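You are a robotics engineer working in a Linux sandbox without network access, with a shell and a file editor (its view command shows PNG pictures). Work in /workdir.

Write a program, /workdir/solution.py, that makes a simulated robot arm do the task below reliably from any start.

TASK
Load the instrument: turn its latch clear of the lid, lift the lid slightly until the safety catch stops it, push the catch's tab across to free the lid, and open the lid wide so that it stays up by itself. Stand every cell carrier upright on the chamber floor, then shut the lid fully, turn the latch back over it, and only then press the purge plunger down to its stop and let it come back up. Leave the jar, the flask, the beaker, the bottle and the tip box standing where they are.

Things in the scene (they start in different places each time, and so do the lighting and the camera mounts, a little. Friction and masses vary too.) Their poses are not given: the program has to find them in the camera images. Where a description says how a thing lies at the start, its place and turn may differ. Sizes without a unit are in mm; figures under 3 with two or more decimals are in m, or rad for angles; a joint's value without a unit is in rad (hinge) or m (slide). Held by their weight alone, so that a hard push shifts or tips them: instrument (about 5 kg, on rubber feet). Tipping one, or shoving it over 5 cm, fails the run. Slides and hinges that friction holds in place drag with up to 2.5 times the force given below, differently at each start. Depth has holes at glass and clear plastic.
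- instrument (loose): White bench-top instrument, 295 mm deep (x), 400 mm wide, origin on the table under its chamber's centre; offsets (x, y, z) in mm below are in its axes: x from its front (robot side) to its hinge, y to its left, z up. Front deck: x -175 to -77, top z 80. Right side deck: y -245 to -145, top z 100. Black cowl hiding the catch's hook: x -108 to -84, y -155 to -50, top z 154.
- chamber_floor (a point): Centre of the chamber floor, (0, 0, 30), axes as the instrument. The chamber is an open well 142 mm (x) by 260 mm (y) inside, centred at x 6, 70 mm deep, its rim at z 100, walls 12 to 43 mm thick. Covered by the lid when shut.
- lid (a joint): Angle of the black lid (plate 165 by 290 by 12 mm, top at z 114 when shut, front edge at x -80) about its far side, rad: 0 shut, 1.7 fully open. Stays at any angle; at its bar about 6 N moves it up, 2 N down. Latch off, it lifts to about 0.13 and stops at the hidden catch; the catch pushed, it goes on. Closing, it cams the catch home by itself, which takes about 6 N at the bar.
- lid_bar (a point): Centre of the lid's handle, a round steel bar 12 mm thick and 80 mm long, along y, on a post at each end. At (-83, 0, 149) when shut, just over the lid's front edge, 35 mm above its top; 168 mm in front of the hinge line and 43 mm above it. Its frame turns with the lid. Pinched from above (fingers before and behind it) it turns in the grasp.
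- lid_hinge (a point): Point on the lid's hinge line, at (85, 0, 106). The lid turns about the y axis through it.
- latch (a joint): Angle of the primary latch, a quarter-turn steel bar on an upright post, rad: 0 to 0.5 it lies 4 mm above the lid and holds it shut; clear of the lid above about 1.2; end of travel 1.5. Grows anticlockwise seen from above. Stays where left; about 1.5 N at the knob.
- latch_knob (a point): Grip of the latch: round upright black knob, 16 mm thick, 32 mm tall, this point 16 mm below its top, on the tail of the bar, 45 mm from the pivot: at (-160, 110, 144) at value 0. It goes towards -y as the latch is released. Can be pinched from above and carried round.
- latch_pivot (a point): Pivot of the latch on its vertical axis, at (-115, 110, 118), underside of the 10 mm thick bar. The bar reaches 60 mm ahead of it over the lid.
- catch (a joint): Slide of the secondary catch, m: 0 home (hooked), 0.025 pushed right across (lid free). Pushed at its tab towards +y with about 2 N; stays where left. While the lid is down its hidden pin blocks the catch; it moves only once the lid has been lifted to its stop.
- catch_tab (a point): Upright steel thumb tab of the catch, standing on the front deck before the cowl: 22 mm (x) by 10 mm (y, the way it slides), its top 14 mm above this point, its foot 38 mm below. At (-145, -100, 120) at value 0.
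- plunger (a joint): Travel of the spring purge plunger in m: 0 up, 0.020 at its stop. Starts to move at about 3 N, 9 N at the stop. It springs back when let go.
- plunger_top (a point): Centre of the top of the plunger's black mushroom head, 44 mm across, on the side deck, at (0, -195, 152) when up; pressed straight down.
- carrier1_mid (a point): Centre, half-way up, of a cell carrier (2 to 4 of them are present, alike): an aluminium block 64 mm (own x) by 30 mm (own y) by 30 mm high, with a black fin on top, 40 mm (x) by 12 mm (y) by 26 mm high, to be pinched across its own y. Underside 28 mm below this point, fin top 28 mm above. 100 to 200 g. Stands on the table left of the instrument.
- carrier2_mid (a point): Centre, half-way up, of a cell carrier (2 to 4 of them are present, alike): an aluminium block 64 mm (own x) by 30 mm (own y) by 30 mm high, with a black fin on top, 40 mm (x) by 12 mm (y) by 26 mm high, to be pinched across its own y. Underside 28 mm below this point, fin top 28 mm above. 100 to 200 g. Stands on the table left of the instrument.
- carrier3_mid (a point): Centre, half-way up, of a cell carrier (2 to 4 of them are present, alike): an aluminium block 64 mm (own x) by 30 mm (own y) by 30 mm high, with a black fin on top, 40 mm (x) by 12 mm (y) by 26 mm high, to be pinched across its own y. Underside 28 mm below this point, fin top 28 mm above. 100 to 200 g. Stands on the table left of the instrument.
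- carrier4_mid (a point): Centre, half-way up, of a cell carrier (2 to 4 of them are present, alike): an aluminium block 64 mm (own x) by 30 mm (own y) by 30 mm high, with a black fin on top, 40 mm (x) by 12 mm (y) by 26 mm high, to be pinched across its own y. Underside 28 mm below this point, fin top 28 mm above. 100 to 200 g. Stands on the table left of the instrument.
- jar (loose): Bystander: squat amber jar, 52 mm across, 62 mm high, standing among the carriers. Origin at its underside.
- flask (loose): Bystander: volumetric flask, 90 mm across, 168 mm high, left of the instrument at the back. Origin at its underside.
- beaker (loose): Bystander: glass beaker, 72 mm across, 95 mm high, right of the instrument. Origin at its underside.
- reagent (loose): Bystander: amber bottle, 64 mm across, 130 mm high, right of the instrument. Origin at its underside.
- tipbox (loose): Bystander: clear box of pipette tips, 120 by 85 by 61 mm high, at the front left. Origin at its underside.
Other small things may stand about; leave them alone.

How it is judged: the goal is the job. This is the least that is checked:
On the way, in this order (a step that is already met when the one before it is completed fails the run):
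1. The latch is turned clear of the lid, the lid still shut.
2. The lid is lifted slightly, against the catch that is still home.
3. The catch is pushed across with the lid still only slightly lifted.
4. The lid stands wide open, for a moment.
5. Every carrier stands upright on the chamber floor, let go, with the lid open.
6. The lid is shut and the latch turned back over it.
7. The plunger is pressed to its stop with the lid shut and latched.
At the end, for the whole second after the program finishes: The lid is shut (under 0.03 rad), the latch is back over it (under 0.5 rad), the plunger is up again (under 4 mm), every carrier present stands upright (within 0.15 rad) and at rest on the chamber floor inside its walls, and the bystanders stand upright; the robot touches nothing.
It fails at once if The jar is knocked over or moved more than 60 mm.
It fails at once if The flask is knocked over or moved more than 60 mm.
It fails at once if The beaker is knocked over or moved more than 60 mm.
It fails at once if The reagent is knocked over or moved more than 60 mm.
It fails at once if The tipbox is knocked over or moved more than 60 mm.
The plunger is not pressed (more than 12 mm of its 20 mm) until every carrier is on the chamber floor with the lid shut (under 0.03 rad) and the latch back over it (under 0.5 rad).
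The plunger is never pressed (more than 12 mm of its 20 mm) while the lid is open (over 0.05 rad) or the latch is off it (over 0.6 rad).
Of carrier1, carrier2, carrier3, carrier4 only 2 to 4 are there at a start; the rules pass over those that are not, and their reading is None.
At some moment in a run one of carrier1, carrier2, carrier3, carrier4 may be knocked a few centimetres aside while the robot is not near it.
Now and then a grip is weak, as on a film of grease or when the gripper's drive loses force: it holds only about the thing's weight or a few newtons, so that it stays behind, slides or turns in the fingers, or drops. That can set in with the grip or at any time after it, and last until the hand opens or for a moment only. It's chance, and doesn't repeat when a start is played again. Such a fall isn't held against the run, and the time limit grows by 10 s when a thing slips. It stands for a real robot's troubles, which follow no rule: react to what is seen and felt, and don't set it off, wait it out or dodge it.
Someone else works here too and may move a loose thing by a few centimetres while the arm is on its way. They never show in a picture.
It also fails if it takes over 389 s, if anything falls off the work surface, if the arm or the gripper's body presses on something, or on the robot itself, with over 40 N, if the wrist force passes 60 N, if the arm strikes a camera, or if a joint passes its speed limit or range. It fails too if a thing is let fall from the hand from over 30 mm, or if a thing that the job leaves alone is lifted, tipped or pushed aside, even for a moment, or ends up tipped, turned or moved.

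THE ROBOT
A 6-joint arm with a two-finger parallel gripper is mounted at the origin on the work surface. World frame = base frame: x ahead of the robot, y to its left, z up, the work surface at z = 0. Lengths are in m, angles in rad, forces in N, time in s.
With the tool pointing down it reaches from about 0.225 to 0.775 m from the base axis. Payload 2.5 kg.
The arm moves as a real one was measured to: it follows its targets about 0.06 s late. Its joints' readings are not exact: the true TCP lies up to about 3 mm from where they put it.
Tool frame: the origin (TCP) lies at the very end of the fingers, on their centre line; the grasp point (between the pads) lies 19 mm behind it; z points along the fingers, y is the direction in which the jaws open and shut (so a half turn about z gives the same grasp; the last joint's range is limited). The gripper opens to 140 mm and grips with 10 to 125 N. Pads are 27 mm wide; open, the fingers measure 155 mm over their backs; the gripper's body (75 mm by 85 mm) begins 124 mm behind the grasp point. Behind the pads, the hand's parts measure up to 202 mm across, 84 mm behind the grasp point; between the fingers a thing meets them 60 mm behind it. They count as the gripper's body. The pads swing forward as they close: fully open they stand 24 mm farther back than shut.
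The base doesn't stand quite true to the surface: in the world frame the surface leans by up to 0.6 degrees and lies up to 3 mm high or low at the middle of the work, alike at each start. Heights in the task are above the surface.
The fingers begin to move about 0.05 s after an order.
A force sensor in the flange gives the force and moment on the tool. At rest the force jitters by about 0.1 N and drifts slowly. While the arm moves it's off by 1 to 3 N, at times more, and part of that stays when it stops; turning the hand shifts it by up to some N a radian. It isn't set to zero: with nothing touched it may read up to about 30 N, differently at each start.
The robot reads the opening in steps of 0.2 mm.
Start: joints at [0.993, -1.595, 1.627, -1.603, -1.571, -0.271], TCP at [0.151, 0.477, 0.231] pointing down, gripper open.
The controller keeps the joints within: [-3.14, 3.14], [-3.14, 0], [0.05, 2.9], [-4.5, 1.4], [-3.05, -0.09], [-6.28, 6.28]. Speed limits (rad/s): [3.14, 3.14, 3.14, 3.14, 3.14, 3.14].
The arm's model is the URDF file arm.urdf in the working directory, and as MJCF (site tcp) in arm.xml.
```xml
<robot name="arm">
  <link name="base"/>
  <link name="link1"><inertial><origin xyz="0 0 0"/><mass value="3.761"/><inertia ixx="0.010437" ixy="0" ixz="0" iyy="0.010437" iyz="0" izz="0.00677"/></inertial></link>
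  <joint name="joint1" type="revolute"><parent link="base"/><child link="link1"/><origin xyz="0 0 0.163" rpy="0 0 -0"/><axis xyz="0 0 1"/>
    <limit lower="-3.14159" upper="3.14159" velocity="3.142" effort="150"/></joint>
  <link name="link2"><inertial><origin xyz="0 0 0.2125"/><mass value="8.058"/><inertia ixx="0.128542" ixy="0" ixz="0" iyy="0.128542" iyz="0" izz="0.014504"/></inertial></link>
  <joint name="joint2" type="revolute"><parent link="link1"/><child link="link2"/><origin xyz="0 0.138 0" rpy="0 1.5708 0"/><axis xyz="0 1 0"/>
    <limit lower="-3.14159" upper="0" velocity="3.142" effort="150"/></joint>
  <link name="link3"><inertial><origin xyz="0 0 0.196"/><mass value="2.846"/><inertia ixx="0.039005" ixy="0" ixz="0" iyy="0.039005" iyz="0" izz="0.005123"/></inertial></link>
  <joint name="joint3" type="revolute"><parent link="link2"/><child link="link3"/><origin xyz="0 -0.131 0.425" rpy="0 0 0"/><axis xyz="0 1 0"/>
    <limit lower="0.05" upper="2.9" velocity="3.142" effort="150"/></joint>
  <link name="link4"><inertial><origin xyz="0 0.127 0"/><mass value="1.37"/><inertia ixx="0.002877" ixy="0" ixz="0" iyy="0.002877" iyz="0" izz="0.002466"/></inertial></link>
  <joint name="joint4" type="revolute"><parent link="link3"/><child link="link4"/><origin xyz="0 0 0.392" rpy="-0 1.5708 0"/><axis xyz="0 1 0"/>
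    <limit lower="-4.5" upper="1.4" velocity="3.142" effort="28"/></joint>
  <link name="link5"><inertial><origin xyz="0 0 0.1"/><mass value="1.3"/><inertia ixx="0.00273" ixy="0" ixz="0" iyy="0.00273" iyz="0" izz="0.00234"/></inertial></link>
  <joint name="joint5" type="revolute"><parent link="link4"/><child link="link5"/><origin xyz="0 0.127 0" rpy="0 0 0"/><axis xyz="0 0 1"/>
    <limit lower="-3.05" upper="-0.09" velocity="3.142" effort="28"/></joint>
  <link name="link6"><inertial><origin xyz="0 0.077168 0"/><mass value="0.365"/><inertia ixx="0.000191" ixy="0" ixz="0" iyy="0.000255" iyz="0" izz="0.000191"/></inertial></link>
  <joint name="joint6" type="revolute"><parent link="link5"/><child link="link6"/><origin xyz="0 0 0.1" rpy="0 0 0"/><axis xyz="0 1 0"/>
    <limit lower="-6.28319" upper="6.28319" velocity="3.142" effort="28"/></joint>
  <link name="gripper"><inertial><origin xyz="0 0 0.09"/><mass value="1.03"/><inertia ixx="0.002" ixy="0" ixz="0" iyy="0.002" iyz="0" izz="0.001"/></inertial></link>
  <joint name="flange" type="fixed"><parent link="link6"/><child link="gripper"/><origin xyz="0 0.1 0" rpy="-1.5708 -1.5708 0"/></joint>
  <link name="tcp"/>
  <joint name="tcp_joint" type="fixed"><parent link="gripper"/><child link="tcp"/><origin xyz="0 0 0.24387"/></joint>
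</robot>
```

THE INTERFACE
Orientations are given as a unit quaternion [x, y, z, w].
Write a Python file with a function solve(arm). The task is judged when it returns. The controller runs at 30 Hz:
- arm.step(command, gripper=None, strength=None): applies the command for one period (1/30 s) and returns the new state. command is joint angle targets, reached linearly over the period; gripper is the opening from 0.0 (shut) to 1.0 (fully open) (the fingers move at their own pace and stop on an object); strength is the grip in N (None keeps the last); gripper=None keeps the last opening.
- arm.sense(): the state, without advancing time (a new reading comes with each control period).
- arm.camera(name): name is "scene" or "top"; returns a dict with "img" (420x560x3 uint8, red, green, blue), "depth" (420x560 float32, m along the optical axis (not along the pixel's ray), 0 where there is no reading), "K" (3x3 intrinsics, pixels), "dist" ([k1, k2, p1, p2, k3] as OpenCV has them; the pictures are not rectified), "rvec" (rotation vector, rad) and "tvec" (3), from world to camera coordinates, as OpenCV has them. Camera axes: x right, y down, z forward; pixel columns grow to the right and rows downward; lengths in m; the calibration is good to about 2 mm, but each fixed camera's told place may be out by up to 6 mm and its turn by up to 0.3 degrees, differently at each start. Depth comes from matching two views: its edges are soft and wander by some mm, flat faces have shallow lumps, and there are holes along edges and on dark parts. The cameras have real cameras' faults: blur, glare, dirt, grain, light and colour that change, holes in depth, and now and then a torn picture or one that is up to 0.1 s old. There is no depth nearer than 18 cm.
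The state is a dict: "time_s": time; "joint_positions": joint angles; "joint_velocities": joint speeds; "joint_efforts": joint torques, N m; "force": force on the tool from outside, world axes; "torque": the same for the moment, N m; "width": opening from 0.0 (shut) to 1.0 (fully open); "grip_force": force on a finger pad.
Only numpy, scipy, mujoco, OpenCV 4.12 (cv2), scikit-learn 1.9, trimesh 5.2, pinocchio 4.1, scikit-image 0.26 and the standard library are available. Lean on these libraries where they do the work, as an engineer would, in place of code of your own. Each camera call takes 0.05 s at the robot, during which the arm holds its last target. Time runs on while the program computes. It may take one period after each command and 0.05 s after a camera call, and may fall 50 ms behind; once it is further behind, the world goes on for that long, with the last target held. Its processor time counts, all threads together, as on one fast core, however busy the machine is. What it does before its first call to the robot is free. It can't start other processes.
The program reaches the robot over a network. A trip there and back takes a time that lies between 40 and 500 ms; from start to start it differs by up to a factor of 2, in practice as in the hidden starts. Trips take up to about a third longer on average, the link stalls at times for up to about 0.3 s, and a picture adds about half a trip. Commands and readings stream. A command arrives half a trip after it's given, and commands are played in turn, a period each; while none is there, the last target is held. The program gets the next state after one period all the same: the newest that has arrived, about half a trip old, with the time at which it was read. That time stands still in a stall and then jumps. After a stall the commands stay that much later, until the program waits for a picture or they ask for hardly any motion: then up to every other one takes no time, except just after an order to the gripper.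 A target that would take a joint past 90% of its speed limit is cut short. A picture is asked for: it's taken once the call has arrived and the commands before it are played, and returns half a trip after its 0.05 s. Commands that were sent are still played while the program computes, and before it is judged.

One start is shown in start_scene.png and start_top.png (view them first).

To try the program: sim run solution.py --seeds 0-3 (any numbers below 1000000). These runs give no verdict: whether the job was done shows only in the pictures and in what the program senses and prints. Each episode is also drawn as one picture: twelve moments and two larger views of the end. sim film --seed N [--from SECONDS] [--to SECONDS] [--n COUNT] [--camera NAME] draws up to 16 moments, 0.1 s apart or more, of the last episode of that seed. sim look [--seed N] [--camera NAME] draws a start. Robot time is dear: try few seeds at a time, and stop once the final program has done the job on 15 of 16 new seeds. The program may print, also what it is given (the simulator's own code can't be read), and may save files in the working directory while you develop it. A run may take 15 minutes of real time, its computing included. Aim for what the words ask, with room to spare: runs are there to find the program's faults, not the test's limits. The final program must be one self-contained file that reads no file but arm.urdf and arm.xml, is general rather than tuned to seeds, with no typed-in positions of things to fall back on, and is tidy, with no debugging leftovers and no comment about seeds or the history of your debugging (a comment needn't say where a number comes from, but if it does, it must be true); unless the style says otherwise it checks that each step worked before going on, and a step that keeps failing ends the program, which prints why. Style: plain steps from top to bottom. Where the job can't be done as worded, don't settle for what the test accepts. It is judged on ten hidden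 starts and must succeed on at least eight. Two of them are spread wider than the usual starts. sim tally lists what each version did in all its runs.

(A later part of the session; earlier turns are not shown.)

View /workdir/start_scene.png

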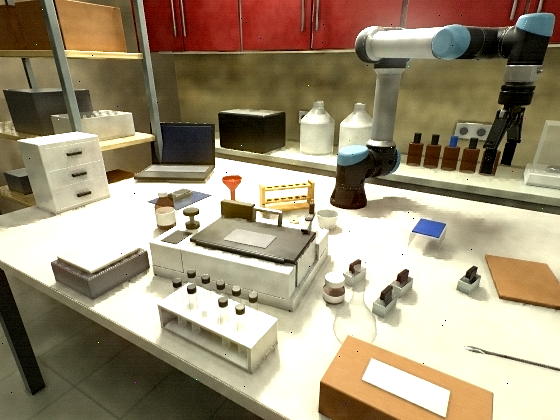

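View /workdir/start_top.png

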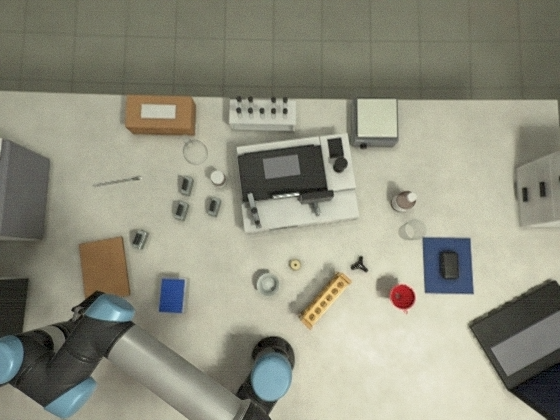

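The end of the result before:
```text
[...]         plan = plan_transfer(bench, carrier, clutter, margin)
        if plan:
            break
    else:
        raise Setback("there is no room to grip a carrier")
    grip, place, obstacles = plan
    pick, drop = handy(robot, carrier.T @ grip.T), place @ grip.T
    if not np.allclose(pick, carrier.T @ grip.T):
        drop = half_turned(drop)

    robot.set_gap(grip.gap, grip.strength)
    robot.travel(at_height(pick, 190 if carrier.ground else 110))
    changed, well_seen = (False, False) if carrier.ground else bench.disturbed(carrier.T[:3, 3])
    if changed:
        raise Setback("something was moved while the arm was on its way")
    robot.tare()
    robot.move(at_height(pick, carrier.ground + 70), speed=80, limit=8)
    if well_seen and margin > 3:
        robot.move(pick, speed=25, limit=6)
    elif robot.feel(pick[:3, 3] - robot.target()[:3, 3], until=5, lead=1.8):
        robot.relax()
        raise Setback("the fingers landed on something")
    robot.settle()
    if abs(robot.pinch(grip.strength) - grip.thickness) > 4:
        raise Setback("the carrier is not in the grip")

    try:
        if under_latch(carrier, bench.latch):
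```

```bash
cd /workdir; sed -n '/^    try:$/,$p' solution.py; sim film --seed 112 --from 96 --to 118.1 --n 12 --camera top; cat ed.py lg.py rp.py; ls logs | tail
```

```text
    try:
        if under_latch(carrier, bench.latch):
            robot.move(shifted(pick, (0, 35, 35)), speed=60, holding=grip.thickness)
        for T in carry_route(grip, robot.target(), drop, obstacles):
            robot.move(T, speed=130, holding=grip.thickness)
        robot.move(shifted(drop, 26 * UP), speed=100, holding=grip.thickness)
    except Setback:
        robot.settle()
        if robot.gap() > grip.thickness - 4:     # still in the hand: take it back
            robot.travel(shifted(pick, 26 * UP))
            set_down(robot, grip)
        raise
    set_down(robot, grip)


def set_down(robot, grip):
    """Lower the carrier until it stands, wherever it has slid to in the fingers, and let go."""
    robot.tare()
    landed = robot.feel(-36 * UP, until=4, lead=1.8)
    robot.relax()
    robot.open_to(grip.release)
    robot.move(shifted(robot.target(), 40 * UP), speed=60, limit=45)
    if not landed:
        raise Setback("the ground was not felt")


# ---------------------------------------------------------------- the job

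def step(bench, name, action, done, tries=4):
    """Act and look again until the step is seen to be done."""
    for _ in range(tries):
        try:
            action(bench)
        except Setback as setback:
            print(f"  setback: {setback}")
            back_out(bench)
        bench.look()
        print(f"{bench.robot.state['time_s']:5.1f} s  {name}: {bench.report()}")
        if done():
            return
    raise GiveUp(f"could not {name} in {tries} tries")


def back_out(bench):
    """Let go of whatever is pinched, and draw the fingers clear."""
    robot = bench.robot
    robot.settle()
    robot.open_to(robot.free_gap)
    T = robot.target()
    if on_instrument(T[:3, 3], 50) and T[2, 3] > RIM_Z:
        robot.move(T @ pose(p=(0, 0, -45)), speed=60, limit=50)
    elif T[2, 3] < RIM_Z:
        robot.move(shifted(T, 45 * UP), speed=60, limit=50)


def solve(arm):
    try:
        b = Bench(arm)
        print(f"start: {b.report()}")
        step(b, "find the instrument by touch", touch_up_frame,
             lambda: "frame" in b.felt and b.carrier_count >= 2)
        shut = b.lid    # as these cameras read it
        step(b, "release the latch", lambda b: turn_latch(b, LATCH_END + 0.02),
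             lambda: b.latch > 1.33)
        step(b, "lift the lid to its stop", lift_lid_to_stop,
             lambda: "lid stop" in b.felt and b.lid > shut + LID_STOP - 0.025)
        step(b, "push the catch across", push_catch,
             lambda: "catch end" in b.felt and b.catch > CATCH_END - 7)
        step(b, "open the lid", open_lid, lambda: b.lid > LID_OPEN - 0.12)
        step(b, "load the carriers", move_a_carrier, lambda: b.loaded() == b.carrier_count,
             tries=b.carrier_count + 12)
        step(b, "shut the lid", shut_lid, lambda: b.lid < shut + 0.012)
        step(b, "latch the lid", lambda b: turn_latch(b, 0),
             lambda: b.latch < 0.3 and b.lid < shut + 0.012)
        plunger_up = b.plunger
        step(b, "purge", press_plunger,
             lambda: "plunger stop" in b.felt and b.plunger < plunger_up + 4)
        print("done")
    except (GiveUp, Setback) as reason:
        print(f"stopped: {reason}")
picture: /workdir/pics/part_0_112.png
def edit(*pairs):
    s=open('solution.py').read()
    for a,b in zip(pairs[::2],pairs[1::2]):
        assert s.count(a)==1,(s.count(a),a)
        s=s.replace(a,b)
    open('solution.py','w').write(s)
    open('dbg.py','w').write(s+open('dbg_tail.py').read())
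import pickle,sys,numpy as np,re
import solution as S
np.set_printoptions(suppress=True,precision=1,linewidth=200)
class F:
    def sense(s): return {'joint_positions':np.zeros(6),'force':np.zeros(3)}
r=S.Robot(F(),np.eye(4))
L=pickle.load(open(sys.argv[1],'rb'))[0]; k=int(sys.argv[2]); t0,t1=(map(float,sys.argv[4:6]) if len(sys.argv)>4 else (0,1e9))
if k==0:
    import itertools
    for tag,g in itertools.groupby(L,lambda l:l[0]):
        g=list(g); Fm=max((l[4] for l in g),key=np.linalg.norm)
        if re.search(sys.argv[3],tag) and t0<g[0][1]<t1: print('%.1f %.1f'%(g[0][1],len(g)/30),tag,Fm,'%.1f'%g[-1][5])
else:
  for i,l in enumerate(L):
    if i%k==0 and re.search(sys.argv[3],l[0]) and t0<l[1]<t1:
        I=np.linalg.inv(l[7]); print(l[0][-28:],'%.2f'%l[1],(I@r.world_pose(l[2]))[:3,3],(I@r.world_pose(l[3]))[:3,3],l[4],'%.1f %.1f'%l[5:7])
import pickle,sys,numpy as np,cv2,glob
import solution as S, off
_c=pickle.load(open(sorted(glob.glob('data/cap_*'))[0],'rb')); B=S.Bench(off.Fake(_c))
def load(f): return pickle.load(open(f,'rb'))[1]
def setb(p):
    for c,(d,T,K,dist) in zip(B.cameras,p[1]): c.depth=d.astype(float); c.T=T.copy()
    B.robot.frame=p[2]; B.carrier_count=p[3]; return B
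def img(B,fx=5):
    w=B.top.window(S.corners(S.boxes(np.eye(4),(-400,150,-200,620,0,0)))); z=B.top.points(w)[...,2]
    col=cv2.applyColorMap((np.clip((np.nan_to_num(z)+10)/120,0,1)*255).astype(np.uint8),cv2.COLORMAP_TURBO); col[np.isnan(z)]=0
    return cv2.resize(col,None,fx=fx,fy=fx,interpolation=0)
if __name__=='__main__':
    cv2.imwrite('/tmp/a.png',img(setb(load(sys.argv[1])[int(sys.argv[2])])))
234452958.pkl
234457506.pkl
234463738.pkl
234755227.pkl
234807052.pkl
234809201.pkl
234864502.pkl
235293687.pkl
235417434.pkl
235653732.pkl
```

View /workdir/pics/part_0_112.png

```bash
cd /workdir; cat dbg_tail.py; python -c "
import ed; ed.edit()"; md5sum solution.py; grep -h 'load the carriers' f1.txt f2.txt | grep -o 'at \[[^]]* 45\.\]' | sort | uniq -c | sort -k5 | head -80
```

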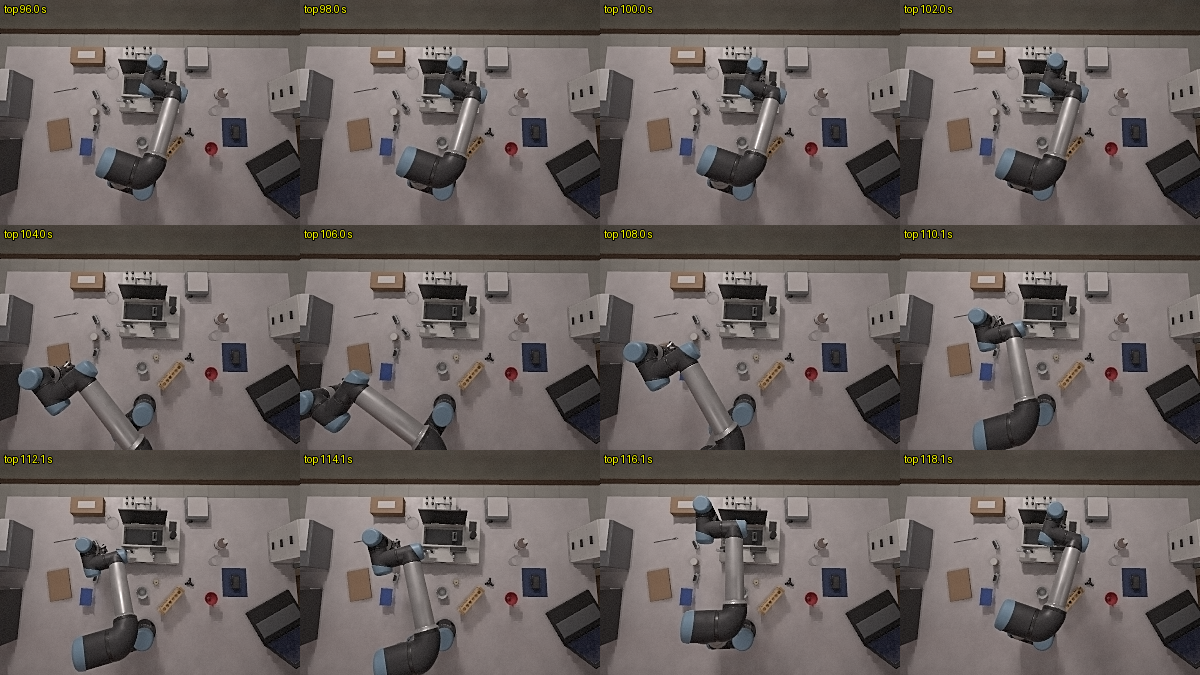

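```text

import pickle as _pk, time as _tm, sys as _sys, traceback as _tb
_solve=solve
def solve(arm):
    L=[];P=[];B=[]
    np.set_printoptions(suppress=True,precision=1,linewidth=200)
    class A:
        def sense(s): return arm.sense()
        def camera(s,n): return arm.camera(n)
        def step(s,q,g=None,f=None):
            st=arm.step(q,g,f)
            if B and hasattr(B[0],'robot'):
                r=B[0].robot; fr=_sys._getframe(1); names=[]
                while fr and fr.f_code.co_name!='solve': names.append(fr.f_code.co_name); fr=fr.f_back
                L.append(('/'.join(n for n in names[::-1] if n not in('step','send','ticks','<lambda>','follow')),st['time_s'],np.array(q),st['joint_positions'],(st["force"]-r.zero-r.world_pose(st["joint_positions"])[:3,:3]@r.turning_zero)@r.frame[:3,:3],st['width']*140,st['grip_force'],r.frame))
            return st
    m0=Bench.measure
    def m(s):
        if not B: B.append(s)
        m0(s); P.append((s.robot.state['time_s'],[(c.depth.astype(np.float32),c.T.copy(),c.K,c.dist) for c in s.cameras],s.robot.frame,s.carrier_count))
    Bench.measure=m
    if '_hook' in globals(): _hook()
    try: _solve(A())
    except Exception: print(_tb.format_exc())
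    n='logs/%d.pkl'%(_tm.time()*1000%1e9); print(n)
    _pk.dump((L,P),open(n,'wb'))
93bf188f63f8130f32d183d60db4f484  solution.py
      1 at [  7. -23.  45.]
      2 at [  6. -23.  45.]
      1 at [  8. -24.  45.]
      3 at [  5. -24.  45.]
      1 at [  3. -25.  45.]
      1 at [  4. -25.  45.]
      1 at [  7. -25.  45.]
      1 at [  9. -25.  45.]
      2 at [  6. -25.  45.]
      1 at [  2. -26.  45.]
      1 at [  9. -26.  45.]
      2 at [  5. -26.  45.]
      2 at [  7. -26.  45.]
      3 at [  8. -26.  45.]
      1 at [  7. -27.  45.]
      2 at [  5. -27.  45.]
      2 at [  6. -27.  45.]
      1 at [  6. -28.  45.]
      1 at [  5. -29.  45.]
      1 at [  1. -32.  45.]
      1 at [  6. -32.  45.]
      2 at [  5. -32.  45.]
      1 at [  0. -33.  45.]
      1 at [  2. -33.  45.]
      1 at [  6. -34.  45.]
      1 at [  5. -73.  45.]
      2 at [  6. -73.  45.]
      1 at [  5. -74.  45.]
      1 at [  4. -75.  45.]
      1 at [  7. -75.  45.]
      1 at [  8. -75.  45.]
      3 at [  6. -75.  45.]
      4 at [  9. -75.  45.]
      1 at [  4. -76.  45.]
      4 at [  6. -76.  45.]
      6 at [  5. -76.  45.]
      6 at [  8. -76.  45.]
      7 at [  7. -76.  45.]
      1 at [  3. -77.  45.]
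      1 at [  8. -77.  45.]
      1 at [  9. -77.  45.]
      2 at [  4. -77.  45.]
      2 at [  7. -77.  45.]
      4 at [  5. -77.  45.]
      1 at [  2. -78.  45.]
      1 at [ -0. -78.  45.]
      1 at [  6. -79.  45.]
      1 at [ 8. 14. 45.]
      2 at [ 7. 14. 45.]
      1 at [ 8. 19. 45.]
      1 at [ 7. 23. 45.]
      1 at [ 8. 23. 45.]
      1 at [ 9. 23. 45.]
      1 at [ 4. 24. 45.]
      1 at [ 6. 24. 45.]
      1 at [ 7. 24. 45.]
      1 at [ 8. 24. 45.]
      1 at [ 6. 25. 45.]
      1 at [ 8. 25. 45.]
      1 at [ 9. 26. 45.]
      1 at [ 7. 27. 45.]
      1 at [ 9. 27. 45.]
      1 at [ 8. 33. 45.]
      2 at [ 7. 33. 45.]
      1 at [10. 18. 45.]
      1 at [11. 61. 45.]
      1 at [ 5. 70. 45.]
      1 at [ 4. 73. 45.]
      1 at [ 5. 74. 45.]
      1 at [ 6. 74. 45.]
      1 at [ 7. 74. 45.]
      1 at [ 5. 85. 45.]
```

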